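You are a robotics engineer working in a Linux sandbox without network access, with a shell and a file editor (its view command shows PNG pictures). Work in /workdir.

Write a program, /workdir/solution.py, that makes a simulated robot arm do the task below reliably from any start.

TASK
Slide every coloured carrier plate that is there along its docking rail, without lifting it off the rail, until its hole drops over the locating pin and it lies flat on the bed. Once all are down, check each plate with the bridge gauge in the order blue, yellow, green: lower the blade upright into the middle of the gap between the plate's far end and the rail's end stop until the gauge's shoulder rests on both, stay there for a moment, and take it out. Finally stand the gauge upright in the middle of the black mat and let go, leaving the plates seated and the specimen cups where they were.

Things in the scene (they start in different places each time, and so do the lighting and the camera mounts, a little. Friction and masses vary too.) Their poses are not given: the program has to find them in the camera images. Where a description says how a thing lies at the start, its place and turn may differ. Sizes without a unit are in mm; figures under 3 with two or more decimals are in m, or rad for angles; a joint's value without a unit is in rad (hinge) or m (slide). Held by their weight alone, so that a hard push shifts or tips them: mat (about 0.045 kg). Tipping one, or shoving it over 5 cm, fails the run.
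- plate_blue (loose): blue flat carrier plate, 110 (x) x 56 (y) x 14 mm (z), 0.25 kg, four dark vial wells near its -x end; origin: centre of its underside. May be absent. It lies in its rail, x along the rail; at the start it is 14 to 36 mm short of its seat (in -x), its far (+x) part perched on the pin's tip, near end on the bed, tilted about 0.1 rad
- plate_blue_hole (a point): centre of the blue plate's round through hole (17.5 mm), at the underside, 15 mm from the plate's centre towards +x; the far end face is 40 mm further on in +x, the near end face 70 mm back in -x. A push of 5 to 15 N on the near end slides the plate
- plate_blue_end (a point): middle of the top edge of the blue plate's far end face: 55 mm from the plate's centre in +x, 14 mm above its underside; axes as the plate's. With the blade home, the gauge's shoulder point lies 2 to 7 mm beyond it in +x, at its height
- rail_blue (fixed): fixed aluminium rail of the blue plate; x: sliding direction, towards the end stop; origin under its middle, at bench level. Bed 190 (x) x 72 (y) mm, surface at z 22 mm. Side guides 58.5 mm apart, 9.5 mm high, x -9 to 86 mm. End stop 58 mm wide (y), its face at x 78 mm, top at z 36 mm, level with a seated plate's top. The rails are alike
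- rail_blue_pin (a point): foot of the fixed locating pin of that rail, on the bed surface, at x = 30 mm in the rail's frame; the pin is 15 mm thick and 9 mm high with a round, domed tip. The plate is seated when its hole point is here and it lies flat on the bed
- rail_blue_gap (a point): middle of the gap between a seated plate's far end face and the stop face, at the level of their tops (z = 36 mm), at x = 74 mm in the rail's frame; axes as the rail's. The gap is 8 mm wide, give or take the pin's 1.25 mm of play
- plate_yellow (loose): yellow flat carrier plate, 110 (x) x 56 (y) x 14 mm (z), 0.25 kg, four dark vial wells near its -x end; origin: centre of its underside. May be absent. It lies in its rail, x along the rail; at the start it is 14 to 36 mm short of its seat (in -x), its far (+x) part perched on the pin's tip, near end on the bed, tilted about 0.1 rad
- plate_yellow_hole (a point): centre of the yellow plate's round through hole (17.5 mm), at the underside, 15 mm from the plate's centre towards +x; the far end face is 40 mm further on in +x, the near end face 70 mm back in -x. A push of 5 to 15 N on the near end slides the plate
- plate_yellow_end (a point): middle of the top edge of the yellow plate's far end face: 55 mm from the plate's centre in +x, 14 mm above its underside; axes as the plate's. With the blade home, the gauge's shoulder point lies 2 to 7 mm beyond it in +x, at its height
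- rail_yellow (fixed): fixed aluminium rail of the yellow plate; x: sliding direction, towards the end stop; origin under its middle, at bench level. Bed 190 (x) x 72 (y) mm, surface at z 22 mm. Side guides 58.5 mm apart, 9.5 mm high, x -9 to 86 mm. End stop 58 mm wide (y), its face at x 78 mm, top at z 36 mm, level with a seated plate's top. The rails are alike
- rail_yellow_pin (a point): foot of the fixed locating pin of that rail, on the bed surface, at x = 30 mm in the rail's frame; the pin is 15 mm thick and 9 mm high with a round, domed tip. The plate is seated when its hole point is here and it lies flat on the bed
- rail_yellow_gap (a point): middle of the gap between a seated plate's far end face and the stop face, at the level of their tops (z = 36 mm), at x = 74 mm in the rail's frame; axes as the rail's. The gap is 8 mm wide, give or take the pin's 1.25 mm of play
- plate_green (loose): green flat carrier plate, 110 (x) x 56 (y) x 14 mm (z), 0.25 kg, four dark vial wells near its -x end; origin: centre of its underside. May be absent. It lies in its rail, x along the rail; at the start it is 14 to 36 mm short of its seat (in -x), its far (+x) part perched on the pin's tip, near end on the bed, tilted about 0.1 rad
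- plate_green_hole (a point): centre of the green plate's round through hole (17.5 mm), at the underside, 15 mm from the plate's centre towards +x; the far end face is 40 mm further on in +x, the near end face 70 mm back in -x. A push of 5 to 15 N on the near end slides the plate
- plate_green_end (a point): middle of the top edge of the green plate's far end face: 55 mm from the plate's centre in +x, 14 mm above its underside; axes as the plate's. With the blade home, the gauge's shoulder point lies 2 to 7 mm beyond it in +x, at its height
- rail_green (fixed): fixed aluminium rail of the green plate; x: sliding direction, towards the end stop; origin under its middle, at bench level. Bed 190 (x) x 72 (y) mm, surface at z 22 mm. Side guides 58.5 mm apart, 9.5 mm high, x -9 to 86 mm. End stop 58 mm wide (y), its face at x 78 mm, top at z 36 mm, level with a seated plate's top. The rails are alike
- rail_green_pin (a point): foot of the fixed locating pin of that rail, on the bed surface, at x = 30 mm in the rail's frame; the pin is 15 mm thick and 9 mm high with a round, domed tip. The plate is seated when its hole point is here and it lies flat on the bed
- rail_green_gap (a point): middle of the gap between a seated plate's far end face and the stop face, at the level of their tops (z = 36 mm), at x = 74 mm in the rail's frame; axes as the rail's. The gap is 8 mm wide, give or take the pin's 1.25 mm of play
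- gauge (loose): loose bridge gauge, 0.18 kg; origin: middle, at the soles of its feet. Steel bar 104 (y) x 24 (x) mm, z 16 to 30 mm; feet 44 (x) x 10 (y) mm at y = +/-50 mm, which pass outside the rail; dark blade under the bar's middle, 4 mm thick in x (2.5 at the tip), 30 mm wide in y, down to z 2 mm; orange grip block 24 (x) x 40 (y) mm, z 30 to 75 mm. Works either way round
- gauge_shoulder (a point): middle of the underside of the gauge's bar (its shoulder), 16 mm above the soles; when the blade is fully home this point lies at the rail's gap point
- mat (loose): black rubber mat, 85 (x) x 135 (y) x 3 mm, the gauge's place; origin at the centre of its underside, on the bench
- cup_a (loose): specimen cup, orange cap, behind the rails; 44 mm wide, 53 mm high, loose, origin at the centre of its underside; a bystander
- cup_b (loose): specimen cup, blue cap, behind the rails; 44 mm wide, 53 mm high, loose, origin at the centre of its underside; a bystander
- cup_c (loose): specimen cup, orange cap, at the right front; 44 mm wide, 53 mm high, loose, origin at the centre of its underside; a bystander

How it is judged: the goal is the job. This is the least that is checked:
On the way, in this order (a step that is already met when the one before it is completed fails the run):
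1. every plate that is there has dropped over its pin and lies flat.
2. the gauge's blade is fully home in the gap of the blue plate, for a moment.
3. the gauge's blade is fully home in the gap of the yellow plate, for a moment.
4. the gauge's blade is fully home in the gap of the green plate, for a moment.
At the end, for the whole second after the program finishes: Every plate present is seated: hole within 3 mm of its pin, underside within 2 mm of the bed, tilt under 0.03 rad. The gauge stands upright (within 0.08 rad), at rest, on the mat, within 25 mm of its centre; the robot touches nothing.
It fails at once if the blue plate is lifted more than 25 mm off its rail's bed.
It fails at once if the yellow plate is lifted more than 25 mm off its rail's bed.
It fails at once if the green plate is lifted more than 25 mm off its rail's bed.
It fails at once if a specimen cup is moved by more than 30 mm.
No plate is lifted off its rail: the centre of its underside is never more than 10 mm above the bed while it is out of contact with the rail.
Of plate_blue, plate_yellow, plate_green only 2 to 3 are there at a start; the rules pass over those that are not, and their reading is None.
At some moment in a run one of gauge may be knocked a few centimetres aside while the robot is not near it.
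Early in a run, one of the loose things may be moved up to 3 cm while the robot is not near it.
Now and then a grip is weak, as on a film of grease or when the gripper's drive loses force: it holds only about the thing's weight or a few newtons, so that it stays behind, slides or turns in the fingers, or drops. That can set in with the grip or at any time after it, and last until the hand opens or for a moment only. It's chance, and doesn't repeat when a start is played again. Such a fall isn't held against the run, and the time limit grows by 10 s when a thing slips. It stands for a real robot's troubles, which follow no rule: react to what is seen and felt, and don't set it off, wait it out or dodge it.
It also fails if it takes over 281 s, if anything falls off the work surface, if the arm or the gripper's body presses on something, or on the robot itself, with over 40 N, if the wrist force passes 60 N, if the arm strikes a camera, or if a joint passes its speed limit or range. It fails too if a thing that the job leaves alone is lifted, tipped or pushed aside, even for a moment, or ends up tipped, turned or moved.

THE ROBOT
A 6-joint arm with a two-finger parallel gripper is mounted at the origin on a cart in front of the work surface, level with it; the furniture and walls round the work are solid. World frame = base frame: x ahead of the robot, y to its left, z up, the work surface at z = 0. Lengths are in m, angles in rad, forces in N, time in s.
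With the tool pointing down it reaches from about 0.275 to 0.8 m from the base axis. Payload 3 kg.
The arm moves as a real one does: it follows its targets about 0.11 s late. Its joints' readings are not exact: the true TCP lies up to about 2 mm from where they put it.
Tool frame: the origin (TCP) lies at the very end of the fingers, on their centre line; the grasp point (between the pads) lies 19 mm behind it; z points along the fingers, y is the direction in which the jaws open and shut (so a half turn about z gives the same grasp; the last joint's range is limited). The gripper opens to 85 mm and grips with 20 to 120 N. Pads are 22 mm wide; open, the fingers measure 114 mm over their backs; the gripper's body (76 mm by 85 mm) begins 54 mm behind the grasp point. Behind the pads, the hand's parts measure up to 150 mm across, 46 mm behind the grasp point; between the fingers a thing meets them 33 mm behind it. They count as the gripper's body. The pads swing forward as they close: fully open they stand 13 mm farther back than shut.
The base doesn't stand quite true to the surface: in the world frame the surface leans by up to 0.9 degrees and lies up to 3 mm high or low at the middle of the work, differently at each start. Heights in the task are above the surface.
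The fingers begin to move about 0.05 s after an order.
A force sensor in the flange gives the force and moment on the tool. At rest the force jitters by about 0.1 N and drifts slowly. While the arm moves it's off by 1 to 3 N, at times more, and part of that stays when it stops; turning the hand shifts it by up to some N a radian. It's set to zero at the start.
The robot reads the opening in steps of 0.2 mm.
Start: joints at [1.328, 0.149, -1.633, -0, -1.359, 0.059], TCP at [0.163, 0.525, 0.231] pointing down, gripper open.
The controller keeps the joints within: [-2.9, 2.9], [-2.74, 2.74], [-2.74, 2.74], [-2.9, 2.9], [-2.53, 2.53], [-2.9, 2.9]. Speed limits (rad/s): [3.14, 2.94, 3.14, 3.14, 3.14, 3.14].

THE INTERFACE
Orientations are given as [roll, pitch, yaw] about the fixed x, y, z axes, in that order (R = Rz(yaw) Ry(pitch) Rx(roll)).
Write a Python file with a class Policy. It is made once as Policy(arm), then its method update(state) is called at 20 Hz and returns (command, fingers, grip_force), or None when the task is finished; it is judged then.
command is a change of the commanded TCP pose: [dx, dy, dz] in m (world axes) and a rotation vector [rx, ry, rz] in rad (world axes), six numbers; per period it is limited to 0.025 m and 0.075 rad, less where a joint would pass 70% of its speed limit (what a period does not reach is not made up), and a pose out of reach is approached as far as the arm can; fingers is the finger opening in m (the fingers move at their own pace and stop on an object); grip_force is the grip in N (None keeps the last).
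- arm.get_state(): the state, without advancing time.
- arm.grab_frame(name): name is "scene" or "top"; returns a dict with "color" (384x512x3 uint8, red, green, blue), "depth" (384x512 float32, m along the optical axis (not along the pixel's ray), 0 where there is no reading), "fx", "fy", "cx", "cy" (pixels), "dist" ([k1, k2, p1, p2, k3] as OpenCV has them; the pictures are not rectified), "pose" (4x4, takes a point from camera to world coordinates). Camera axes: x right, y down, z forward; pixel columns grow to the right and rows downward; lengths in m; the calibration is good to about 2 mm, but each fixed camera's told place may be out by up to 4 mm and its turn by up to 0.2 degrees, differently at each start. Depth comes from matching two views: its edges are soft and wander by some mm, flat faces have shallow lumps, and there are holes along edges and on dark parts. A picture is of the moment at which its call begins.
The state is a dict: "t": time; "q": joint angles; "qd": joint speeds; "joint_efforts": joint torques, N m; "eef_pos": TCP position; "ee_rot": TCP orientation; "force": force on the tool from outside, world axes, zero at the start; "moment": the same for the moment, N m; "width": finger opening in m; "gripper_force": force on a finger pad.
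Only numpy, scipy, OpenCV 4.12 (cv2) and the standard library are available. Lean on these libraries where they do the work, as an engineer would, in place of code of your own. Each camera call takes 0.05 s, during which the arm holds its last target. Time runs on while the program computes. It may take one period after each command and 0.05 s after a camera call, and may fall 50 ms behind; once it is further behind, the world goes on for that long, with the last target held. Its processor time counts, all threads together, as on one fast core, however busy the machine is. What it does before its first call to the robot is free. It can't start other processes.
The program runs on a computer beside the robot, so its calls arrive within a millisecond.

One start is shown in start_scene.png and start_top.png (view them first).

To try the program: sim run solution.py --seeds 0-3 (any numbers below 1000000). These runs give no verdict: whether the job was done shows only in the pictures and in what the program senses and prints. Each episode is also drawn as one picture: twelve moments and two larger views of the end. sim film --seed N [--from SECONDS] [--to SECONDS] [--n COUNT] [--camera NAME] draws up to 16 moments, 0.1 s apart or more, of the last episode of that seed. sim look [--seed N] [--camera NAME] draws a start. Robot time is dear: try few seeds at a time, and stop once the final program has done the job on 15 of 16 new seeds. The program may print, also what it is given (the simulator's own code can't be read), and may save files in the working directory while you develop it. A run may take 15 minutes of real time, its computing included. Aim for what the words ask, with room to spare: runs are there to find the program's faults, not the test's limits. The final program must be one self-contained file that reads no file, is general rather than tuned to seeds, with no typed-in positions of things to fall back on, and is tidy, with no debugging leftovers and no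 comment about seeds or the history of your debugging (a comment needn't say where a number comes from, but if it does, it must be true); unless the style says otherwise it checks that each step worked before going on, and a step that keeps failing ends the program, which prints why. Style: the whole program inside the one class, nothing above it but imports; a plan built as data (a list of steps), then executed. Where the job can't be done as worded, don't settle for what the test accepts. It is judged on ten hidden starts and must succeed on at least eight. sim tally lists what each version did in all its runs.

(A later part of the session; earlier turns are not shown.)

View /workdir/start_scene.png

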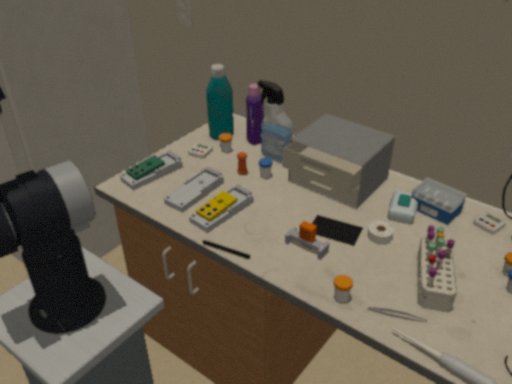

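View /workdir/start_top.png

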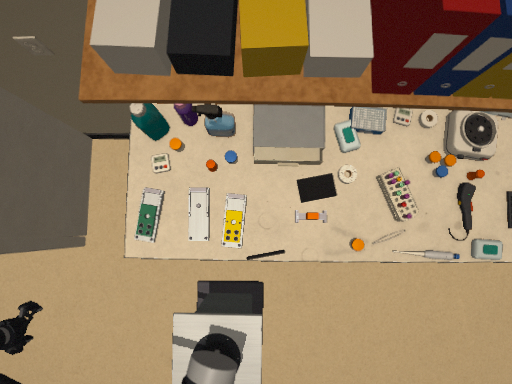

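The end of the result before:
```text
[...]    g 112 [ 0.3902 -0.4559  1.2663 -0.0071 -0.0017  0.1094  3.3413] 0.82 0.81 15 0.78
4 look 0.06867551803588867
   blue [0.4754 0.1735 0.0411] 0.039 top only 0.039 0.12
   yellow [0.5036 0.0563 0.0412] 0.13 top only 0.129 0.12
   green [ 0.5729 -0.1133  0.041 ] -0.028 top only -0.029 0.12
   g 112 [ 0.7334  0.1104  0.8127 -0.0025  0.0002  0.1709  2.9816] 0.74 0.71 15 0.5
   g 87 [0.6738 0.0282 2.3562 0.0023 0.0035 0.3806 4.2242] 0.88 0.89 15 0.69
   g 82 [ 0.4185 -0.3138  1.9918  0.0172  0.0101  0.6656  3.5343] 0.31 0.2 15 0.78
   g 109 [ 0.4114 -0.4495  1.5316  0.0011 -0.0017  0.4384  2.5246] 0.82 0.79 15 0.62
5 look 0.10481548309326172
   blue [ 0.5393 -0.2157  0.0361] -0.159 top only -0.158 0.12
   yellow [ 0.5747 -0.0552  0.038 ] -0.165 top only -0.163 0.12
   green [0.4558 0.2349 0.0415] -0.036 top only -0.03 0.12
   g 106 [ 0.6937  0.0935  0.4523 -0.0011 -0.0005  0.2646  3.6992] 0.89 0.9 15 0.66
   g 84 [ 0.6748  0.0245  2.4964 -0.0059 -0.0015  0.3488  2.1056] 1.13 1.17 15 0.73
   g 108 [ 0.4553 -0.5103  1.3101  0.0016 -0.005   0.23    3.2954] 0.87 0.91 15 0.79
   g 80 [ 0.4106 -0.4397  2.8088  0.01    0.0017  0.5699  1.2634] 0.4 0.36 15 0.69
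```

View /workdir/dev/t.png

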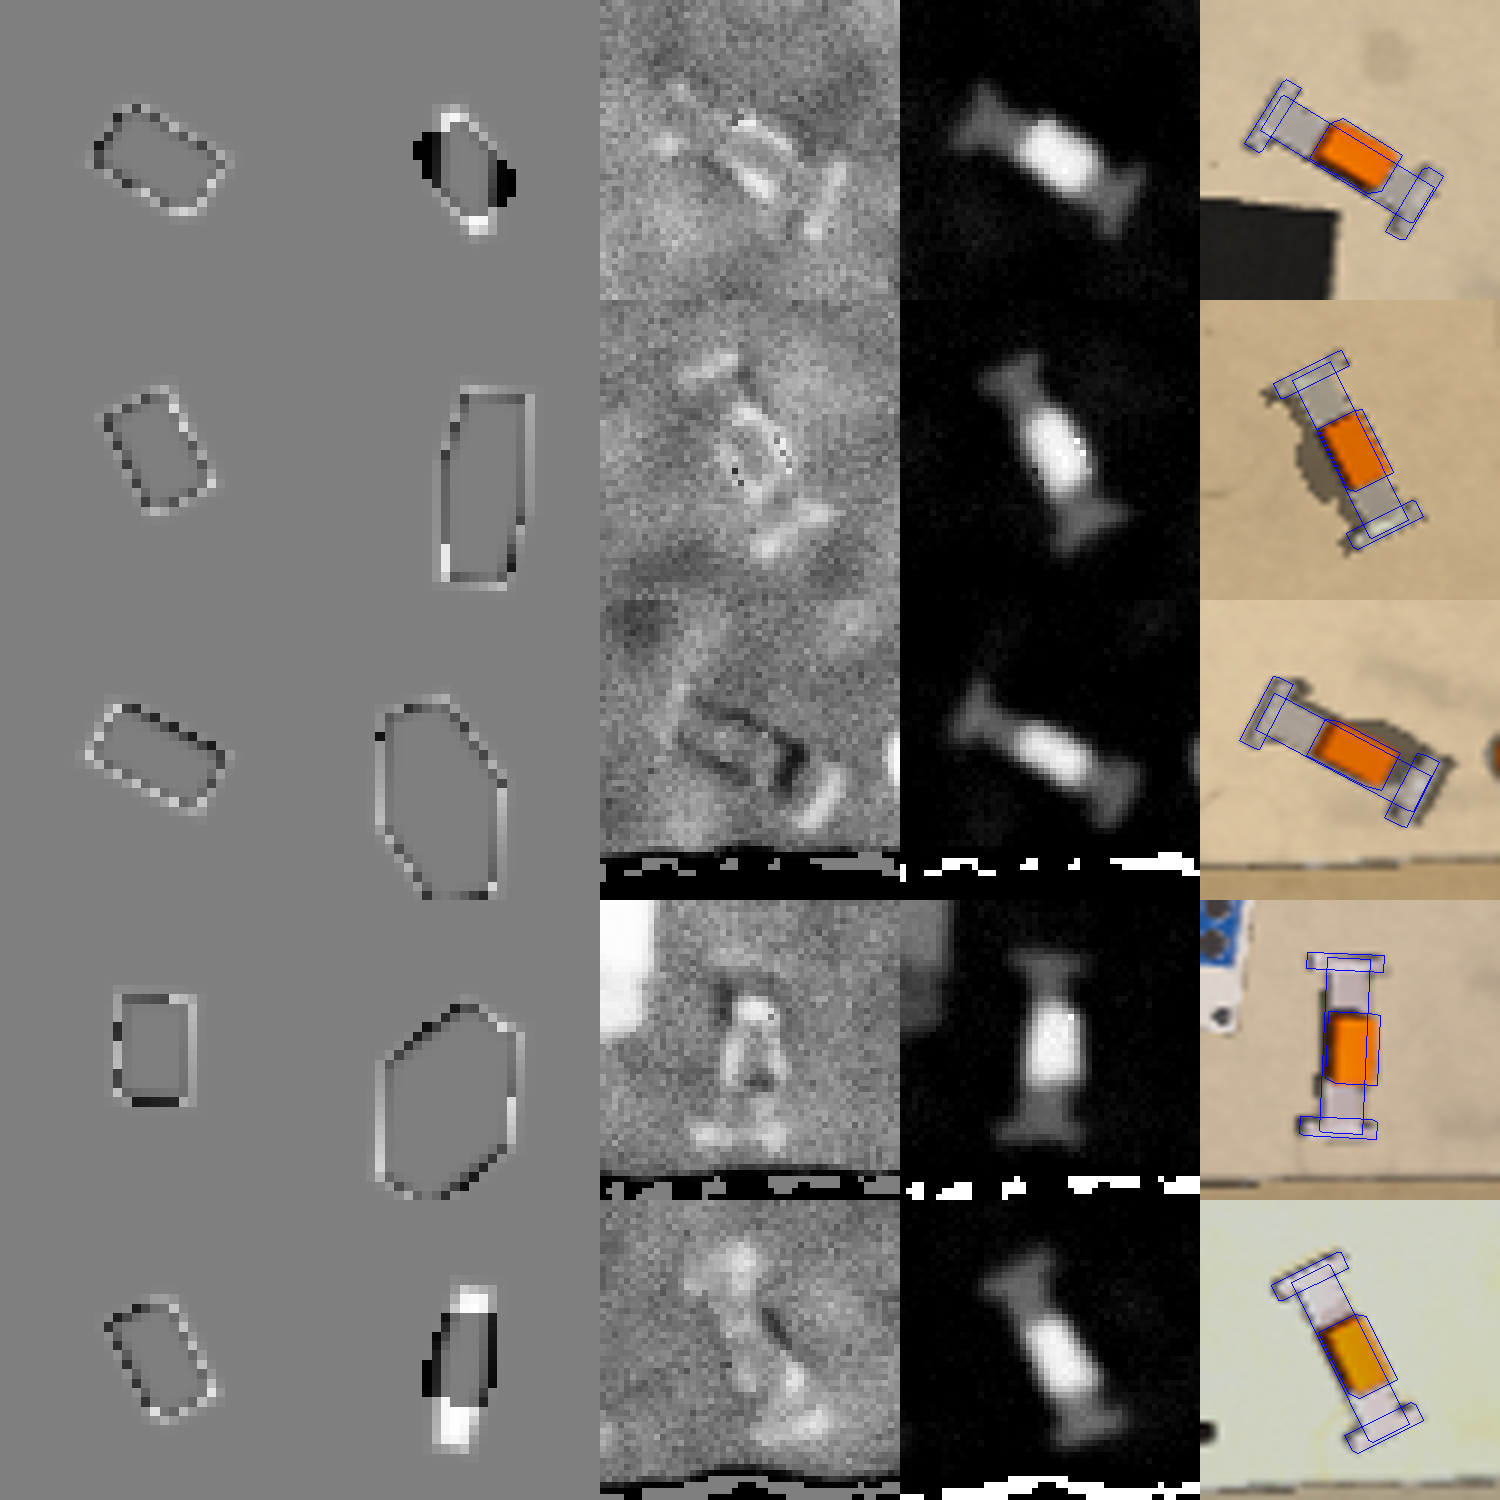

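```bash
cd /workdir; cat > dev/exp1_head.py <<'E'
import numpy as np,cv2,pickle,time,os
from itertools import product
from scipy.spatial.transform import Rotation
from scipy.optimize import least_squares
from scipy.special import expit
from scipy.ndimage import binary_fill_holes,gaussian_filter
class Policy:
    COLOURS={"blue": (190, 240, 0.45), "yellow": (40, 75, 0.55), "green": (110, 165, 0.3), "orange": (10, 50, 0.55)}
    GAUGE_PARTS=[[(-.012,.012),(-.02,.02),(.03,.075)],[(-.012,.012),(-.052,.052),(.016,.03)],[(-.022,.022),(.045,.055),(0,.03)],[(-.022,.022),(-.055,-.045),(0,.03)]]
    def __init__(s,arm):
        s.arm=arm;s.rays={};s.plane=None;s.gen=s.run();s.log=[];s.tag='';s.pos=None;s.w=.085;s.g=40
    def update(s,st):
        s.st=st
        if s.pos is None: s.pos=st['eef_pos'].copy();s.rot=Rotation.from_euler('xyz',st['ee_rot'])
        s.log.append((s.tag,st,s.pos.copy(),s.w))
        try: p,r=next(s.gen)
        except StopIteration:
            pickle.dump(s.log,open('/workdir/data/log.pkl','wb'));return None
        c=np.r_[p-s.pos,(r*s.rot.inv()).as_rotvec()];s.pos=p;s.rot=r
        return c,s.w,s.g
    def hold(s,t):
        for _ in range(round(t/.05)): yield s.pos,s.rot
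    def move(s,p,r=None,v=.25):
        r=s.rot if r is None else r;p0,r0=s.pos,s.rot;rv=(r*r0.inv()).as_rotvec()
        n=int(max(np.linalg.norm(p-p0)/v,np.linalg.norm(rv)/.8,.25)*1.5/.05)+1
        for i in range(1,n+1):
            a=i/n;a=a*a*(3-2*a);yield p0+(p-p0)*a,Rotation.from_rotvec(rv*a)*r0
        yield from s.hold(.4)
    def probe(s,d,dist,v,F):
        f0=s.st['force'].copy()
        for i in range(int(dist/v/.05)):
            if -(s.st['force']-f0)@d>F: break
            yield s.pos+d*v*.05,s.rot
        yield from s.hold(.5)
    def run(s):
        s.look();c,yaw=s.find_plate('blue');R=s.facing(yaw);x,y,z=R.as_matrix().T;T=R*Rotation.from_euler('x',np.pi)
        print(c,yaw)
        s.w=0;s.tag='go';yield from s.move(c-.03*x+.1*z,T)
        s.tag='down';yield from s.move(c-.03*x+.012*z)
        s.tag='top';yield from s.probe(-z,.03,.008,4)
        top=s.st['eef_pos'].copy();print('top',top,s.pos)
        s.tag='m';yield from s.move(top+.01*z);yield from s.move(top+.01*z-.05*x);yield from s.move(top-.011*z-.05*x)
        s.tag='push';yield from s.probe(x,.07,.01,22)
        e=s.st['eef_pos'].copy()
        s.tag='m';yield from s.move(e-.005*x);yield from s.move(e-.005*x+.025*z)
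        for d in (.1,.03):
            s.tag='m';yield from s.move(e+d*x+.018*z)
            s.tag='top2';yield from s.probe(-z,.02,.008,4)
            s.tag='m';yield from s.move(e+d*x+.018*z)
        s.w=.085;yield from s.move(e+.05*x+.035*z);yield from s.hold(.5)
        s.tag='straddle';yield from s.probe(-z,.05,.02,4)
        s.tag='close';f0=s.st['force'].copy()
        while s.w>.068 and abs((s.st['force']-f0)@y)<5:
            s.w-=.0004;yield s.pos,s.rot
        yield from s.hold(.4)
        s.w=.085;s.tag='m';yield from s.hold(.4);yield from s.move(s.pos+.13*z)
        s.backdrop=s.height*0;best=[]
        for b in s.blobs(s.colour_mask(s.top,'orange')&s.in_reach&(s.height<.11),40):
            if b.sum()>200: continue
            E=s.gauge_model(np.median(s.top['points'][b],0));c=s.rectangle(b,.06)[3].mean(0)
            best+=[(E(s.on_bench(c),s.facing(y),0)[1],y,c,E) for y in np.arange(0,np.pi,.26)]
        _,y,c,E=min(best,key=lambda t:t[0])
        G=lambda q:E(s.on_bench(q[:2]),s.facing(q[2]),np.r_[q[3:5],0],q[5:])
        q=least_squares(lambda q:G(q)[0],np.r_[c,y,0,0,.1,.7],x_scale=[.001,.001,.02,.001,.001,.3,.3],max_nfev=15).x
        print('gauge',q)
        o=s.on_bench(q[:2]);R=s.facing(s.wrap(q[2],np.pi)+.12);T=R*Rotation.from_euler('y',-.45)*Rotation.from_euler('x',np.pi)
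        tcp=o+.06*z+T.apply([0,0,.019]);s.w=.07
        yield from s.move(tcp+.1*z,T);yield from s.move(tcp,v=.1)
        s.tag='grip';s.g=60;s.w=0;yield from s.hold(1.5)
        s.tag='lift';yield from s.move(tcp+.04*z,v=.1);yield from s.hold(.5)
        s.tag='set';yield from s.move(tcp+.01*z,v=.1);yield from s.probe(-z,.02,.008,5)
        s.tag='m';s.w=.07;yield from s.hold(.5);yield from s.move(tcp+.1*z);yield from s.move(np.array([.3,-.1,.2]))
        s.look();E=s.gauge_model(o+.06*z)
        print('gauge',least_squares(lambda q:G(q)[0],q+[0,0,.06,0,0,0,0],x_scale=[.001,.001,.02,.001,.001,.3,.3],max_nfev=15).x)

E
cat dev/exp1_head.py dev/vision.py > dev/exp1.py; sim run dev/exp1.py --seeds 2; python3 - <<'E'
import pickle,numpy as np
np.set_printoptions(suppress=True,precision=2,linewidth=200)
L=pickle.load(open('data/log.pkl','rb'))
for i,(tag,st,p,w) in enumerate(L):
    nxt=[l[0] for l in L[i:i+16]]
    if (tag in('top','top2','set','close') and (nxt[-1]!=tag or i%5==0)) or (tag=='push' and (i%3==0 or nxt[-1]!=tag)) or (tag in('grip','straddle','lift','down') and i%3==0) or (tag=='go' and i%8==0):
        print(tag,'%.2f'%st['t'],st['eef_pos']*1e3,(p-st['eef_pos'])*1e3,st['force'],st['moment'],'%.1f %.1f %.1f'%(w*1e3,st['width']*1e3,st['gripper_force']))
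print(L[-80][1]['q'])
E
ls pics
```

```text
seed 2: ran (49.42 s, 1.07 s of it while the program computed)
  peaks (forces smoothed over 0.04 s; joint_speed as a share of its limit): {'wrist_N': 38.34, 'joint_speed': 0.29}
  printed:
    [ 0.49070909 -0.06545081  0.04614338] 0.03925522859043307
    top [ 0.46095812 -0.06637486  0.03836811] [ 0.46078037 -0.06654098  0.0371699 ]
    gauge [ 4.16010038e-01 -3.86856054e-01  2.62375152e+00 -7.80943304e-03
     -1.19911895e-04  2.78972195e-01  1.43894678e+00]
    gauge [ 4.33220109e-01 -3.96023002e-01  3.06605662e+00 -2.50003842e-02
      8.48729831e-03  3.43703857e+00  1.11127482e+01]
seed 2 drawn, picture: /workdir/pics/film_7_2.png
1 run
go 0.83 [166.41 516.02 229.02] [ 5.09 -7.3  -0.59] [-0.94 -0.81  0.33] [ 0.02 -0.01 -0.02] 0.0 36.1 0.0
go 1.23 [187.05 477.91 224.53] [  6.5  -13.22  -2.4 ] [-1.14  0.24  0.48] [ 0.   -0.01 -0.  ] 0.0 0.0 0.0
go 1.63 [217.34 417.65 216.  ] [  8.77 -17.96  -3.17] [-0.61 -1.16 -0.21] [ 0.02  0.   -0.02] 0.0 0.0 0.0
go 2.03 [255.4  341.62 205.24] [ 10.35 -21.07  -3.74] [-0.2   0.11 -0.46] [0. 0. 0.] 0.0 0.0 0.0
go 2.43 [298.12 256.45 193.31] [ 10.92 -22.31  -4.17] [-1.31 -0.49 -0.72] [ 0.02  0.01 -0.02] 0.0 0.0 0.0
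go 2.83 [342.04 168.78 181.41] [ 10.49 -21.49  -4.7 ] [-1.82 -0.15 -1.62] [ 0.01  0.   -0.02] 0.0 0.0 0.0
go 3.23 [379.49  85.03 168.35] [ 13.33 -18.15  -3.14] [-1.05 -2.46 -0.37] [ 0.   -0.   -0.03] 0.0 0.0 0.0
go 3.63 [414.9   14.28 158.75] [ 11.56 -14.55  -3.15] [-1.32 -0.64 -0.09] [ 0.   -0.02 -0.02] 0.0 0.0 0.0
go 4.03 [442.78 -37.86 151.56] [ 7.23 -9.43 -2.69] [ 0.12 -1.47 -0.58] [ 0.01 -0.01 -0.  ] 0.0 0.0 0.0
go 4.43 [458.55 -64.88 146.68] [ 1.51 -2.46 -0.68] [-1.35 -0.37  0.34] [-0.02 -0.01 -0.02] 0.0 0.0 0.0
go 4.83 [460.16 -67.38 146.48] [ 0.03 -0.23 -0.52] [-0.72 -0.42  0.7 ] [-0.01 -0.   -0.01] 0.0 0.0 0.0
down 4.93 [460.25 -67.38 146.52] [-0.05 -0.2  -2.6 ] [-1.02 -0.63  0.66] [-0.01 -0.   -0.01] 0.0 0.0 0.0
down 5.08 [464.77 -67.79 141.77] [ -4.44   0.44 -22.26] [-0.42 -1.    0.69] [ 0.   -0.03 -0.01] 0.0 0.0 0.0
down 5.23 [465.72 -67.96 113.35] [ -5.2    0.96 -28.93] [-1.4  -0.72  0.07] [-0.01 -0.   -0.02] 0.0 0.0 0.0
down 5.38 [464.89 -68.02  79.47] [ -4.23   1.26 -19.45] [-1.46 -0.92 -1.85] [ 0.02 -0.01 -0.02] 0.0 0.0 0.0
down 5.53 [463.15 -67.51  61.33] [-2.48  0.76 -3.36] [-1.83 -0.73 -0.68] [ 0.01 -0.   -0.02] 0.0 0.0 0.0
down 5.68 [462.12 -67.43  59.42] [-1.45  0.68 -1.45] [-1.1  -1.44  0.42] [-0.01  0.   -0.03] 0.0 0.0 0.0
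down 5.83 [461.32 -67.36  58.74] [-0.65  0.61 -0.77] [-1.22 -1.29  1.08] [-0.    0.   -0.02] 0.0 0.0 0.0
top 5.93 [460.99 -67.34  58.42] [-0.31  0.6  -1.25] [-1.6  -1.09  0.84] [-0.01 -0.01 -0.01] 0.0 0.0 0.0
top 6.18 [461.3  -67.37  57.72] [-0.62  0.65 -2.55] [-1.28 -0.55  0.53] [-0.   -0.   -0.02] 0.0 0.0 0.0
top 6.43 [460.78 -67.34  54.79] [-0.09  0.64 -1.62] [-1.05 -1.26  0.23] [ 0.   -0.   -0.02] 0.0 0.0 0.0
top 6.68 [460.79 -66.58  52.56] [-0.08 -0.1  -1.39] [-1.53 -1.01 -0.23] [ 0.01  0.   -0.02] 0.0 0.0 0.0
top 6.93 [460.81 -66.29  50.52] [-0.1  -0.37 -1.35] [-1.03 -0.95  0.41] [-0.   -0.01 -0.03] 0.0 0.0 0.0
top 7.18 [460.82 -66.3   48.51] [-0.09 -0.34 -1.34] [-2.   -0.92  0.95] [-0.   -0.02 -0.02] 0.0 0.0 0.0
top 7.43 [460.82 -66.31  46.51] [-0.09 -0.31 -1.34] [-1.37 -0.74  0.5 ] [-0.   -0.01 -0.01] 0.0 0.0 0.0
top 7.68 [460.83 -66.32  44.51] [-0.08 -0.28 -1.35] [-1.62 -1.7  -0.07] [ 0.01 -0.01 -0.03] 0.0 0.0 0.0
top 7.93 [460.84 -66.34  42.52] [-0.08 -0.24 -1.35] [-1.46 -1.62  0.17] [-0.   -0.01 -0.01] 0.0 0.0 0.0
top 8.18 [460.85 -66.35  40.52] [-0.08 -0.21 -1.35] [-1.36 -1.42  0.47] [-0.01  0.   -0.02] 0.0 0.0 0.0
top 8.23 [460.85 -66.35  40.12] [-0.08 -0.21 -1.35] [-1.7  -0.95  0.47] [-0.01 -0.01 -0.03] 0.0 0.0 0.0
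top 8.28 [460.85 -66.35  39.72] [-0.08 -0.2  -1.35] [-1.49 -1.12  0.36] [ 0.   -0.01 -0.02] 0.0 0.0 0.0
top 8.33 [460.85 -66.35  39.32] [-0.08 -0.19 -1.35] [-1.37 -1.24 -0.15] [ 0.02 -0.02 -0.02] 0.0 0.0 0.0
top 8.38 [460.85 -66.36  38.92] [-0.07 -0.19 -1.35] [-1.4  -1.17  0.55] [ 0.   -0.01 -0.02] 0.0 0.0 0.0
top 8.43 [460.9  -66.37  38.59] [-0.12 -0.18 -1.42] [-1.73 -1.01  5.15] [0.06 0.13 0.  ] 0.0 -0.0 2.5
top 8.48 [460.93 -66.37  38.42] [-0.15 -0.17 -1.25] [-2.26 -0.77 11.42] [0.13 0.24 0.  ] 0.0 -0.0 5.7
top 8.53 [460.94 -66.37  38.37] [-0.16 -0.17 -1.2 ] [-3.26 -0.46 13.73] [ 0.16  0.34 -0.  ] 0.0 -0.0 6.8
top 8.58 [460.94 -66.37  38.37] [-0.16 -0.17 -1.2 ] [-3.23 -0.52 13.36] [ 0.16  0.36 -0.  ] 0.0 -0.0 6.8
top 8.63 [460.96 -66.38  38.37] [-0.18 -0.17 -1.2 ] [-3.44 -0.87 13.62] [0.16 0.38 0.  ] 0.0 -0.0 6.8
top 8.68 [460.96 -66.37  38.37] [-0.18 -0.17 -1.2 ] [-3.2  -0.76 13.59] [ 0.16  0.4  -0.  ] 0.0 -0.0 6.8
top 8.73 [460.96 -66.37  38.37] [-0.18 -0.17 -1.2 ] [-3.37 -0.76 13.31] [ 0.14  0.41 -0.  ] 0.0 -0.0 6.8
top 8.78 [460.96 -66.38  38.37] [-0.18 -0.17 -1.2 ] [-3.4  -0.7  13.42] [ 0.15  0.4  -0.01] 0.0 -0.0 6.8
top 8.83 [460.96 -66.38  38.37] [-0.18 -0.16 -1.2 ] [-3.32 -0.95 13.78] [0.16 0.4  0.  ] 0.0 -0.0 6.8
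top 8.88 [460.96 -66.37  38.37] [-0.18 -0.17 -1.2 ] [-3.37 -0.93 13.56] [0.15 0.4  0.  ] 0.0 -0.0 6.8
top 8.93 [460.96 -66.37  38.37] [-0.18 -0.17 -1.2 ] [-3.07 -0.72 13.6 ] [0.16 0.4  0.  ] 0.0 -0.0 6.8
push 11.38 [410.83 -68.17  27.3 ] [ 0.73 -0.03 -0.22] [-0.98 -1.11  0.47] [-0.01 -0.   -0.02] 0.0 0.0 0.0
push 11.53 [410.72 -68.16  27.12] [ 2.33  0.01 -0.03] [-1.17 -0.99  0.26] [ 0.    0.   -0.01] 0.0 0.0 0.0
push 11.68 [409.91 -68.09  25.5 ] [ 4.65 -0.    1.6 ] [-1.24 -1.64 -0.3 ] [ 0.01  0.01 -0.02] 0.0 0.0 0.0
push 11.83 [413.27 -68.41  26.48] [2.79 0.37 0.62] [-0.91 -1.19  0.42] [-0.01 -0.01 -0.02] 0.0 0.0 0.0
push 11.98 [416.03 -68.67  27.25] [ 1.52  0.7  -0.13] [-1.47 -0.89  0.52] [-0.01 -0.   -0.03] 0.0 0.0 0.0
push 12.13 [417.93 -68.85  27.47] [ 1.12  0.93 -0.34] [-1.38 -0.82 -0.99] [ 0.01 -0.01 -0.01] 0.0 0.0 0.0
push 12.28 [419.68 -69.01  27.59] [ 0.87  1.16 -0.46] [-1.29 -1.29 -0.07] [ 0.01 -0.01 -0.02] 0.0 0.0 0.0
push 12.43 [421.25 -69.16  27.62] [ 0.8   1.37 -0.47] [-2.26 -1.64  0.17] [ 0.01  0.11 -0.02] 0.0 0.0 0.3
push 12.58 [423.   -68.38  27.65] [ 0.55  0.64 -0.5 ] [-2.2  -1.73 -0.64] [ 0.    0.1  -0.04] 0.0 0.0 0.3
push 12.73 [424.7  -67.83  27.67] [ 0.35  0.15 -0.51] [-1.9  -1.64 -0.21] [-0.    0.12 -0.02] 0.0 0.0 0.3
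push 12.88 [426.3  -67.59  27.7 ] [ 0.25 -0.03 -0.53] [-2.16 -1.19 -0.24] [ 0.    0.06 -0.03] 0.0 0.0 0.2
push 13.03 [427.26 -67.45  27.71] [ 0.78 -0.11 -0.54] [-1.95 -1.06 -1.04] [ 0.    0.1  -0.02] 0.0 0.0 0.3
push 13.18 [428.72 -67.39  27.73] [ 0.82 -0.11 -0.54] [-2.52 -1.54 -0.65] [-0.01  0.08 -0.03] 0.0 0.0 0.3
push 13.33 [430.17 -67.01  27.71] [ 0.87 -0.43 -0.51] [-2.38 -1.5  -0.13] [-0.01  0.11 -0.03] 0.0 0.0 0.3
push 13.48 [431.65 -66.94  27.72] [ 0.89 -0.44 -0.52] [-2.77 -1.54 -0.07] [-0.    0.09 -0.04] 0.0 0.0 0.3
push 13.63 [433.13 -66.88  27.72] [ 0.91 -0.45 -0.51] [-1.46 -1.03 -0.31] [-0.01  0.11 -0.01] 0.0 0.0 0.3
push 13.78 [434.62 -66.82  27.73] [ 0.92 -0.45 -0.51] [-1.36 -1.13 -1.11] [-0.01  0.11 -0.02] 0.0 0.0 0.3
push 13.93 [436.11 -66.76  27.73] [ 0.92 -0.45 -0.5 ] [-1.3  -1.36 -1.1 ] [-0.   0.1 -0. ] 0.0 0.0 0.3
push 14.08 [437.61 -66.7   27.74] [ 0.92 -0.45 -0.5 ] [-1.98 -0.97 -0.88] [-0.01  0.1  -0.03] 0.0 0.0 0.3
push 14.23 [439.18 -66.64  27.78] [ 0.85 -0.45 -0.53] [-1.37 -0.78 -0.62] [-0.    0.05 -0.01] 0.0 0.0 0.1
push 14.38 [440.78 -66.58  27.84] [ 0.76 -0.45 -0.58] [-1.43 -0.89  0.07] [ 0.01 -0.01 -0.03] 0.0 0.0 0.0
push 14.53 [442.23 -66.52  27.83] [ 0.8  -0.46 -0.57] [-1.66 -0.92 -0.43] [ 0.   -0.01 -0.03] 0.0 0.0 0.0
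push 14.68 [443.66 -66.45  27.8 ] [ 0.87 -0.46 -0.53] [-1.11 -1.05 -0.3 ] [ 0.01 -0.01 -0.01] 0.0 0.0 0.0
push 14.83 [445.13 -66.39  27.8 ] [ 0.9  -0.46 -0.51] [-2.08 -1.26 -0.46] [ 0.01 -0.02 -0.03] 0.0 0.0 0.0
push 14.98 [446.62 -66.33  27.8 ] [ 0.91 -0.46 -0.51] [-1.9  -0.73  0.05] [ 0.   -0.02 -0.03] 0.0 0.0 0.0
push 15.13 [448.11 -66.27  27.81] [ 0.92 -0.47 -0.51] [-2.43 -0.75  0.03] [ 0.   -0.01 -0.04] 0.0 0.0 0.0
push 15.28 [449.6  -66.21  27.81] [ 0.92 -0.47 -0.5 ] [-1.9  -0.72 -0.08] [ 0.   -0.02 -0.02] 0.0 0.0 0.0
push 15.43 [450.39 -66.14  27.7 ] [ 1.64 -0.48 -0.39] [-5.46 -1.29  4.3 ] [-0.1   0.75 -0.02] 0.0 0.0 2.2
push 15.58 [450.6  -66.08  27.6 ] [ 2.92 -0.48 -0.27] [-12.87  -1.23  11.2 ] [-0.17  1.96 -0.03] 0.0 0.0 5.6
push 15.68 [450.71 -66.05  27.55] [ 3.81 -0.48 -0.22] [-16.55  -1.67  15.23] [-0.19  2.7  -0.02] 0.0 -0.0 7.6
push 15.73 [450.76 -66.03  27.53] [ 4.26 -0.47 -0.19] [-18.97  -2.14  17.69] [-0.2   3.07 -0.01] 0.0 -0.0 8.7
push 15.78 [450.8  -66.02  27.5 ] [ 4.72 -0.46 -0.16] [-21.23  -1.68  19.46] [-0.19  3.44 -0.02] 0.0 -0.0 9.8
push 15.83 [450.85 -66.1   27.49] [ 5.18 -0.36 -0.15] [-23.04   0.5   21.01] [0.2  3.76 0.01] 0.0 -0.0 10.7
push 15.88 [450.89 -66.09  27.46] [ 5.63 -0.36 -0.12] [-25.14  -0.19  23.46] [ 0.01  4.17 -0.01] 0.0 -0.0 11.8
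push 15.93 [450.93 -66.09  27.44] [ 5.59 -0.35 -0.1 ] [-27.27  -0.17  25.72] [0.01 4.49 0.  ] 0.0 -0.0 12.7
push 15.98 [450.95 -66.1   27.43] [ 5.57 -0.35 -0.08] [-28.04  -0.3   27.22] [ 0.01  4.67 -0.01] 0.0 -0.0 13.3
push 16.03 [450.96 -66.1   27.42] [ 5.56 -0.34 -0.08] [-28.82  -0.45  28.18] [0.02 4.76 0.01] 0.0 -0.0 13.5
push 16.08 [450.96 -66.1   27.42] [ 5.56 -0.34 -0.08] [-29.01  -0.32  28.26] [0.03 4.78 0.  ] 0.0 -0.0 13.5
push 16.13 [450.96 -66.1   27.42] [ 5.56 -0.34 -0.08] [-28.78  -0.44  28.06] [ 0.02  4.78 -0.01] 0.0 -0.0 13.5
push 16.18 [450.96 -66.1   27.42] [ 5.56 -0.35 -0.07] [-28.81  -0.56  28.1 ] [ 0.01  4.78 -0.  ] 0.0 -0.0 13.5
push 16.23 [450.96 -66.1   27.42] [ 5.56 -0.34 -0.08] [-28.83  -0.34  28.25] [ 0.03  4.78 -0.  ] 0.0 -0.0 13.5
push 16.28 [450.96 -66.1   27.42] [ 5.56 -0.34 -0.08] [-28.75  -0.24  27.85] [0.02 4.77 0.  ] 0.0 -0.0 13.5
push 16.33 [450.96 -66.1   27.42] [ 5.56 -0.34 -0.08] [-28.96  -0.2   28.23] [ 0.02  4.77 -0.  ] 0.0 -0.0 13.5
push 16.38 [450.96 -66.1   27.42] [ 5.56 -0.34 -0.08] [-29.07  -0.29  28.22] [0.02 4.77 0.01] 0.0 -0.0 13.5
top2 19.18 [550.74 -62.38  46.79] [ 0.05  0.04 -1.99] [-1.44 -0.52 -0.54] [ 0.02 -0.02 -0.02] 0.0 0.0 0.0
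top2 19.43 [549.72 -62.16  44.38] [ 1.08 -0.16 -1.58] [-0.8  -0.99 -0.17] [ 0.01 -0.   -0.01] 0.0 0.0 0.0
top2 19.68 [551.1  -62.24  42.71] [-0.29 -0.06 -1.92] [-1.89 -1.22  0.05] [ 0.01 -0.01 -0.03] 0.0 0.0 0.0
top2 19.93 [551.96 -62.29  41.05] [-1.14  0.01 -2.25] [-1.   -1.09 -0.34] [ 0.   -0.   -0.02] 0.0 0.0 0.0
top2 20.18 [552.56 -62.32  39.38] [-1.73  0.05 -2.58] [-2.15 -0.86 -0.38] [ 0.01 -0.   -0.03] 0.0 0.0 0.0
top2 20.33 [552.35 -62.3   38.  ] [-1.51  0.05 -2.4 ] [-1.25 -1.37  0.11] [ 0.01 -0.01 -0.02] 0.0 0.0 0.0
top2 20.38 [551.85 -62.26  37.25] [-1.01  0.01 -2.05] [-1.43 -1.1  -0.45] [ 0.    0.01 -0.02] 0.0 0.0 0.0
top2 20.43 [551.48 -62.24  36.59] [-0.64 -0.   -1.79] [-1.23 -1.21  0.11] [ 0.   -0.01 -0.01] 0.0 0.0 0.0
top2 20.48 [551.29 -62.22  36.04] [-0.44 -0.01 -1.64] [-0.77 -0.88  0.06] [-0.01 -0.    0.  ] 0.0 0.0 0.0
top2 20.53 [551.27 -62.22  35.72] [-0.42 -0.01 -1.72] [-3.22 -0.76  9.74] [ 0.13  0.46 -0.02] 0.0 0.0 5.0
top2 20.58 [551.27 -62.22  35.7 ] [-0.42 -0.02 -1.7 ] [-3.92 -1.01 14.33] [ 0.12  0.56 -0.02] 0.0 0.0 7.2
top2 20.63 [551.27 -62.22  35.7 ] [-0.42 -0.01 -1.7 ] [-4.16 -0.92 14.74] [ 0.1   0.55 -0.01] 0.0 0.0 7.3
top2 20.68 [551.27 -62.22  35.7 ] [-0.42 -0.02 -1.7 ] [-3.91 -1.04 14.49] [ 0.1   0.57 -0.01] 0.0 0.0 7.4
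top2 20.73 [551.27 -62.22  35.7 ] [-0.42 -0.02 -1.7 ] [-4.2  -1.15 14.15] [ 0.1   0.55 -0.01] 0.0 0.0 7.4
top2 20.78 [551.27 -62.22  35.69] [-0.42 -0.02 -1.7 ] [-3.99 -1.07 14.25] [ 0.1   0.55 -0.02] 0.0 0.0 7.4
top2 20.83 [551.27 -62.22  35.7 ] [-0.42 -0.02 -1.7 ] [-3.88 -1.1  14.3 ] [ 0.11  0.56 -0.02] 0.0 0.0 7.4
top2 20.88 [551.27 -62.22  35.7 ] [-0.42 -0.02 -1.7 ] [-4.04 -0.94 14.44] [0.11 0.55 0.  ] 0.0 0.0 7.4
top2 20.93 [551.27 -62.22  35.7 ] [-0.42 -0.02 -1.7 ] [-3.72 -0.85 14.44] [ 0.11  0.57 -0.02] 0.0 0.0 7.4
top2 20.98 [551.27 -62.22  35.7 ] [-0.42 -0.01 -1.7 ] [-3.88 -1.23 14.36] [ 0.11  0.56 -0.01] 0.0 0.0 7.4
top2 21.03 [551.27 -62.22  35.7 ] [-0.42 -0.01 -1.7 ] [-3.89 -0.99 14.26] [ 0.09  0.56 -0.02] 0.0 0.0 7.4
top2 22.93 [481.99 -65.15  46.83] [-1.14  0.08 -3.24] [-0.99 -1.05  0.54] [-0.01  0.   -0.02] 0.0 0.0 0.0
top2 23.18 [481.5  -64.91  44.04] [-0.64 -0.15 -2.45] [-0.98 -0.85  0.42] [ 0.01  0.01 -0.03] 0.0 0.0 0.0
top2 23.43 [481.02 -64.74  41.08] [-0.15 -0.3  -1.49] [-1.48 -1.25  0.32] [-0.   -0.01 -0.02] 0.0 0.0 0.0
top2 23.68 [480.97 -64.75  38.96] [-0.09 -0.27 -1.37] [-1.29 -1.05  0.54] [-0.   -0.01 -0.02] 0.0 0.0 0.0
top2 23.93 [480.96 -64.76  36.93] [-0.07 -0.24 -1.34] [-1.44 -1.04  0.79] [-0.02 -0.   -0.02] 0.0 0.0 0.0
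top2 23.98 [480.97 -64.76  36.53] [-0.07 -0.23 -1.34] [-1.45 -0.87  0.7 ] [-0.02 -0.01 -0.02] 0.0 0.0 0.0
top2 24.03 [480.97 -64.76  36.13] [-0.07 -0.23 -1.34] [-1.28 -0.57  0.5 ] [-0.   -0.01 -0.01] 0.0 0.0 0.0
top2 24.08 [480.97 -64.77  35.73] [-0.07 -0.22 -1.34] [-1.03 -0.76  1.24] [-0.02  0.   -0.02] 0.0 0.0 0.0
top2 24.13 [481.01 -64.78  35.54] [-0.1  -0.2  -1.55] [-3.3  -0.21 16.23] [ 0.15  0.43 -0.01] 0.0 0.0 7.7
top2 24.18 [481.01 -64.78  35.53] [-0.11 -0.21 -1.53] [-3.35  0.06 19.25] [ 0.16  0.49 -0.  ] 0.0 0.0 9.1
top2 24.23 [481.   -64.78  35.52] [-0.1  -0.2  -1.53] [-3.28 -0.2  19.2 ] [ 0.17  0.5  -0.02] 0.0 0.0 9.1
top2 24.28 [481.01 -64.78  35.53] [-0.11 -0.2  -1.53] [-3.53 -0.19 19.07] [ 0.17  0.49 -0.01] 0.0 0.0 9.1
top2 24.33 [481.   -64.78  35.52] [-0.1  -0.2  -1.53] [-3.46 -0.11 19.24] [0.17 0.5  0.  ] 0.0 0.0 9.1
top2 24.38 [481.   -64.78  35.52] [-0.1  -0.21 -1.53] [-3.5  -0.09 19.27] [ 0.16  0.49 -0.  ] 0.0 0.0 9.1
top2 24.43 [481.01 -64.78  35.53] [-0.11 -0.21 -1.53] [-3.55 -0.13 19.13] [ 0.16  0.5  -0.01] 0.0 0.0 9.1
top2 24.48 [481.   -64.78  35.52] [-0.1  -0.21 -1.53] [-3.69 -0.06 19.32] [ 0.16  0.49 -0.01] 0.0 0.0 9.1
top2 24.53 [481.01 -64.78  35.53] [-0.11 -0.2  -1.54] [-3.52 -0.12 19.26] [ 0.15  0.5  -0.  ] 0.0 0.0 9.1
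top2 24.58 [481.01 -64.78  35.52] [-0.1  -0.21 -1.53] [-3.38 -0.3  19.25] [ 0.17  0.5  -0.01] 0.0 0.0 9.1
top2 24.63 [481.01 -64.78  35.53] [-0.11 -0.2  -1.54] [-3.62  0.05 19.18] [ 0.15  0.49 -0.01] 0.0 0.0 9.1
straddle 26.83 [500.9  -63.95  63.13] [-0.16 -0.52 -2.42] [-1.78 -2.1   0.08] [ 0.02 -0.02 -0.03] 85.0 85.0 0.0
straddle 26.98 [500.03 -63.87  61.1 ] [ 0.72 -0.56 -3.4 ] [-2.02 -1.06 -0.38] [ 0.01  0.01 -0.02] 85.0 85.0 0.0
straddle 27.13 [501.95 -64.02  58.62] [-1.17 -0.39 -3.92] [-1.25 -1.32 -0.35] [-0.   -0.02 -0.03] 85.0 85.0 0.0
straddle 27.28 [502.79 -64.06  55.93] [-2.   -0.31 -4.22] [-1.38 -1.28  0.18] [ 0.01 -0.01 -0.02] 85.0 85.0 0.0
straddle 27.43 [501.52 -64.05  51.87] [-0.71 -0.29 -3.16] [-1.8  -1.9   0.59] [-0.    0.   -0.02] 85.0 85.0 0.0
straddle 27.58 [501.17 -64.31  48.55] [-0.35 -0.01 -2.84] [-1.26 -1.33 -0.23] [ 0.01 -0.01 -0.02] 85.0 85.0 0.0
straddle 27.73 [501.05 -64.28  45.42] [-0.21 -0.01 -2.71] [-1.11 -0.13  0.13] [-0.01 -0.01 -0.01] 85.0 85.0 0.0
straddle 27.88 [500.99 -64.26  42.35] [-0.14  0.   -2.64] [-1.83 -1.59  0.68] [-0.01 -0.   -0.02] 85.0 85.0 0.0
straddle 28.03 [500.98 -64.24  39.32] [-0.11  0.01 -2.61] [-0.55 -0.67 -0.47] [ 0.   -0.   -0.01] 85.0 85.0 0.0
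straddle 28.18 [500.98 -64.23  36.31] [-0.1   0.03 -2.6 ] [-1.37 -1.14  0.73] [-0.01 -0.   -0.02] 85.0 85.0 0.0
straddle 28.33 [501.   -64.21  33.3 ] [-0.09  0.04 -2.6 ] [-1.55 -1.03  0.17] [ 0.   -0.01 -0.02] 85.0 85.0 0.0
straddle 28.48 [501.01 -64.19  30.3 ] [-0.09  0.05 -2.6 ] [-0.61 -0.67  0.18] [ 0.02  0.   -0.01] 85.0 85.0 0.0
straddle 28.63 [501.03 -64.18  27.3 ] [-0.09  0.07 -2.59] [-0.27 -1.16  0.44] [-0.   -0.   -0.01] 85.0 85.0 0.0
straddle 28.78 [501.04 -64.16  24.3 ] [-0.09  0.08 -2.6 ] [-0.75 -1.24  0.91] [-0.01 -0.01 -0.01] 85.0 85.0 0.0
straddle 28.93 [501.06 -64.15  21.31] [-0.09  0.1  -2.6 ] [-1.32 -0.61 -0.2 ] [-0.   -0.01 -0.01] 85.0 85.0 0.0
straddle 29.08 [501.08 -64.13  18.31] [-0.09  0.11 -2.6 ] [-0.96 -1.86  0.13] [ 0.01  0.   -0.01] 85.0 85.0 0.0
straddle 29.23 [501.1  -64.11  15.31] [-0.1   0.12 -2.6 ] [-1.7  -1.73  0.91] [ 0.   -0.01 -0.01] 85.0 85.0 0.0
straddle 29.38 [500.94 -64.1   13.22] [ 0.06  0.11 -0.51] [-1.82 -1.1  -0.1 ] [ 0.01 -0.01 -0.03] 85.0 85.0 0.0
straddle 29.53 [500.98 -64.1   13.14] [ 0.03  0.1  -0.43] [-1.92 -1.08  0.31] [ 0.01 -0.02 -0.03] 85.0 85.0 0.0
straddle 29.68 [500.97 -63.68  13.08] [ 0.04 -0.31 -0.37] [-1.84 -1.22  0.05] [ 0.   -0.01 -0.03] 85.0 85.0 0.0
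close 29.93 [500.97 -63.68  13.08] [ 0.03 -0.31 -0.37] [-1.92 -1.18  0.02] [ 0.   -0.02 -0.02] 83.4 83.9 0.0
close 30.18 [500.97 -63.68  13.08] [ 0.03 -0.31 -0.37] [-1.8  -1.07  0.38] [-0.01 -0.01 -0.03] 81.4 81.8 0.0
close 30.43 [500.97 -63.68  13.08] [ 0.03 -0.31 -0.37] [-2.01 -1.16  0.58] [-0.   -0.   -0.04] 79.4 79.8 0.0
close 30.53 [500.97 -63.68  13.08] [ 0.03 -0.31 -0.37] [-2.02 -1.18  0.3 ] [-0.   -0.02 -0.03] 78.6 79.0 0.0
close 30.58 [500.97 -63.68  13.08] [ 0.03 -0.31 -0.37] [-1.62 -1.16  0.63] [ 0.01 -0.01 -0.02] 78.2 78.7 0.0
close 30.63 [500.97 -63.68  13.08] [ 0.03 -0.31 -0.37] [-2.33 -1.3   0.33] [-0.01 -0.01 -0.03] 77.8 78.1 0.0
close 30.68 [500.97 -63.68  13.08] [ 0.03 -0.31 -0.37] [-2.07 -1.32  0.7 ] [ 0.   -0.01 -0.03] 77.4 77.7 0.0
close 30.73 [500.97 -63.68  13.08] [ 0.03 -0.31 -0.37] [-1.72 -1.28  0.37] [-0.   -0.02 -0.03] 77.0 77.4 0.0
close 30.78 [500.98 -63.72  13.09] [ 0.02 -0.28 -0.39] [-2.34 -3.43  2.09] [-0.46  0.01 -0.05] 76.6 77.0 1.1
close 30.83 [501.01 -63.81  13.14] [-0.01 -0.18 -0.43] [-2.78 -8.08  4.81] [-1.37  0.12 -0.12] 76.2 76.6 3.4
close 30.88 [501.03 -63.91  13.18] [-0.03 -0.09 -0.47] [ -2.94 -13.16   8.89] [-2.42  0.24 -0.18] 76.2 76.3 5.8
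close 30.93 [501.03 -63.91  13.17] [-0.03 -0.08 -0.47] [ -3.19 -13.38   9.38] [-2.46  0.23 -0.18] 76.2 76.3 5.9
close 30.98 [501.03 -63.91  13.18] [-0.03 -0.08 -0.47] [ -3.36 -13.54   9.45] [-2.46  0.23 -0.17] 76.2 76.3 5.9
close 31.03 [501.03 -63.91  13.18] [-0.03 -0.08 -0.47] [ -3.33 -13.43   9.33] [-2.46  0.23 -0.17] 76.2 76.3 5.9
close 31.08 [501.03 -63.91  13.17] [-0.03 -0.08 -0.47] [ -3.04 -13.42   9.33] [-2.45  0.22 -0.17] 76.2 76.3 5.9
close 31.13 [501.03 -63.91  13.18] [-0.03 -0.08 -0.47] [ -3.08 -13.53   9.41] [-2.46  0.24 -0.18] 76.2 76.3 5.9
close 31.18 [501.03 -63.91  13.18] [-0.03 -0.08 -0.47] [ -3.26 -13.64   9.19] [-2.47  0.23 -0.16] 76.2 76.3 5.9
close 31.23 [501.03 -63.91  13.18] [-0.03 -0.08 -0.47] [ -3.16 -13.27   9.21] [-2.45  0.23 -0.19] 76.2 76.3 5.9
grip 37.83 [ 423.73 -389.99   45.01] [-0.33 -0.49 -0.52] [-1.94 -0.43  0.31] [ 0.09  0.26 -0.02] 0.0 64.2 0.0
grip 37.98 [ 423.78 -390.09   45.06] [-0.38 -0.39 -0.57] [-2.11 -0.99  1.05] [ 0.09  0.21 -0.03] 0.0 41.9 0.4
grip 38.13 [ 424.07 -390.55   45.37] [-0.68  0.07 -0.88] [-2.22  2.31 14.36] [ 0.12 -0.64  0.21] 0.0 39.8 59.4
grip 38.28 [ 424.07 -390.55   45.37] [-0.68  0.07 -0.88] [-2.35  2.06 14.22] [ 0.12 -0.64  0.2 ] 0.0 39.8 59.4
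grip 38.43 [ 424.07 -390.55   45.37] [-0.68  0.07 -0.88] [-2.18  2.24 14.38] [ 0.11 -0.64  0.2 ] 0.0 39.8 59.4
grip 38.58 [ 424.07 -390.54   45.37] [-0.68  0.07 -0.88] [-2.21  2.24 14.56] [ 0.1  -0.63  0.2 ] 0.0 39.8 59.4
grip 38.73 [ 424.07 -390.55   45.37] [-0.68  0.07 -0.88] [-2.28  2.55 14.49] [ 0.11 -0.62  0.19] 0.0 39.8 59.4
grip 38.88 [ 424.08 -390.55   45.37] [-0.68  0.07 -0.88] [-2.34  2.41 14.39] [ 0.11 -0.63  0.2 ] 0.0 39.8 59.4
grip 39.03 [ 424.07 -390.55   45.37] [-0.68  0.07 -0.88] [-2.08  2.3  14.  ] [ 0.12 -0.63  0.2 ] 0.0 39.8 59.4
grip 39.18 [ 424.07 -390.55   45.37] [-0.68  0.07 -0.88] [-2.2   2.62 14.36] [ 0.12 -0.63  0.2 ] 0.0 39.8 59.4
lift 39.33 [ 424.07 -390.55   45.37] [-0.69  0.04  1.67] [-2.27  2.14 14.04] [ 0.12 -0.64  0.19] 0.0 39.8 59.4
lift 39.48 [ 423.8  -389.69   46.3 ] [-0.47 -0.92 11.38] [-1.87 -1.2  -2.96] [ 0.15  0.36 -0.02] 0.0 39.8 60.2
lift 39.63 [ 421.5  -387.7    56.67] [ 1.75 -3.04 14.62] [-1.38 -0.68 -2.69] [ 0.16  0.38 -0.01] 0.0 39.8 60.2
lift 39.78 [ 421.05 -387.89   71.56] [ 2.14 -2.96 10.37] [-1.69 -0.46 -1.9 ] [0.18 0.37 0.  ] 0.0 39.8 60.2
lift 39.93 [ 422.77 -390.09   83.05] [ 0.41 -0.78  1.43] [-3.02 -0.72 -1.82] [ 0.15  0.34 -0.03] 0.0 39.8 60.1
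lift 40.08 [ 422.96 -390.38   84.69] [ 0.21 -0.49 -0.21] [-2.52 -1.11 -2.32] [ 0.18  0.36 -0.01] 0.0 39.8 60.1
lift 40.23 [ 423.01 -390.48   84.86] [ 0.17 -0.39 -0.38] [-2.25 -1.44 -2.17] [ 0.17  0.37 -0.01] 0.0 39.8 60.1
lift 40.38 [ 423.16 -390.65   85.1 ] [ 0.02 -0.22 -0.62] [-1.85 -1.08 -2.4 ] [ 0.18  0.37 -0.  ] 0.0 39.8 60.1
lift 40.53 [ 423.21 -390.71   85.18] [-0.03 -0.16 -0.7 ] [-2.02 -1.15 -2.76] [ 0.18  0.37 -0.01] 0.0 39.8 60.1
lift 40.68 [ 423.23 -390.74   85.22] [-0.05 -0.13 -0.74] [-2.09 -1.   -2.49] [ 0.16  0.36 -0.02] 0.0 39.8 60.1
set 40.93 [ 423.24 -390.75   85.23] [-0.02 -0.05 -8.52] [-2.15 -0.79 -2.35] [ 0.17  0.34 -0.01] 0.0 39.8 60.1
set 41.18 [ 426.13 -393.59   68.6 ] [ -2.8    3.   -13.08] [-1.87 -0.72 -1.46] [ 0.14  0.35 -0.02] 0.0 39.8 60.1
set 41.43 [ 423.74 -390.53   55.24] [-0.4  -0.05 -0.76] [-1.78 -0.96 -1.94] [ 0.17  0.38 -0.02] 0.0 39.8 60.2
set 41.68 [ 423.6  -390.28   54.86] [-0.26 -0.29 -0.78] [-2.03 -0.76 -1.99] [ 0.17  0.38 -0.  ] 0.0 39.8 60.2
set 41.93 [ 423.94 -390.55   54.58] [-0.58 -0.01 -2.5 ] [-2.48 -0.35 -2.05] [ 0.16  0.35 -0.03] 0.0 39.8 60.2
set 42.18 [ 423.64 -390.15   51.56] [-0.27 -0.38 -1.47] [-1.98 -0.77 -1.58] [ 0.17  0.38 -0.01] 0.0 39.8 60.2
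set 42.43 [ 423.34 -390.43   49.46] [ 0.03 -0.09 -1.38] [-1.11 -1.06 -1.03] [ 0.15  0.39 -0.01] 0.0 39.8 60.2
set 42.68 [ 423.19 -390.57   47.44] [ 0.2   0.07 -1.36] [-1.59 -1.07 -1.1 ] [0.15 0.4  0.  ] 0.0 39.8 60.2
set 42.78 [ 423.2  -390.56   46.64] [ 0.19  0.07 -1.35] [-2.27 -0.87 -1.62] [ 0.16  0.37 -0.01] 0.0 39.8 60.2
set 42.83 [ 423.21 -390.55   46.24] [ 0.19  0.06 -1.35] [-2.29 -1.13 -1.63] [ 0.16  0.37 -0.01] 0.0 39.8 60.2
set 42.88 [ 423.21 -390.54   45.84] [ 0.18  0.06 -1.35] [-2.2  -1.28 -1.45] [ 0.16  0.37 -0.01] 0.0 39.8 60.2
set 42.93 [ 423.26 -390.57   45.5 ] [ 0.14  0.09 -1.41] [-2.96 -0.7   1.4 ] [0.05 0.19 0.02] 0.0 39.8 60.5
set 42.98 [ 423.46 -390.84   45.41] [-0.06  0.37 -1.72] [-3.84  0.46  8.52] [ 0.05 -0.14  0.08] 0.0 39.8 61.2
set 43.03 [ 423.65 -391.08   45.39] [-0.25  0.61 -1.71] [-4.25  0.82 11.32] [ 0.11 -0.26  0.1 ] 0.0 39.8 61.4
set 43.08 [ 423.76 -391.19   45.39] [-0.36  0.72 -1.7 ] [-4.53  1.31 13.43] [ 0.11 -0.31  0.09] 0.0 39.8 61.5
set 43.13 [ 423.8  -391.22   45.39] [-0.4   0.75 -1.71] [-4.56  1.27 13.  ] [ 0.12 -0.28  0.07] 0.0 39.8 61.5
set 43.18 [ 423.8  -391.23   45.39] [-0.4   0.76 -1.71] [-4.79  1.03 12.69] [ 0.1  -0.27  0.08] 0.0 39.8 61.5
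set 43.23 [ 423.81 -391.23   45.39] [-0.41  0.76 -1.71] [-4.64  1.06 12.63] [ 0.11 -0.24  0.06] 0.0 39.8 61.5
set 43.28 [ 423.81 -391.23   45.39] [-0.41  0.76 -1.71] [-5.03  1.01 12.68] [ 0.12 -0.25  0.06] 0.0 39.8 61.5
set 43.33 [ 423.81 -391.23   45.39] [-0.41  0.76 -1.71] [-4.9   1.16 12.49] [ 0.12 -0.23  0.05] 0.0 39.8 61.5
set 43.38 [ 423.81 -391.23   45.39] [-0.41  0.76 -1.71] [-5.03  1.04 12.48] [ 0.11 -0.23  0.06] 0.0 39.8 61.5
set 43.43 [ 423.81 -391.23   45.39] [-0.41  0.76 -1.71] [-4.92  0.72 12.55] [ 0.12 -0.23  0.06] 0.0 39.8 61.5
set 43.48 [ 423.81 -391.23   45.39] [-0.41  0.76 -1.71] [-5.03  1.35 12.4 ] [ 0.12 -0.23  0.05] 0.0 39.8 61.5
[-0.79  0.16 -2.07  0.36 -0.52 -0.67]
film_7_2.png
```

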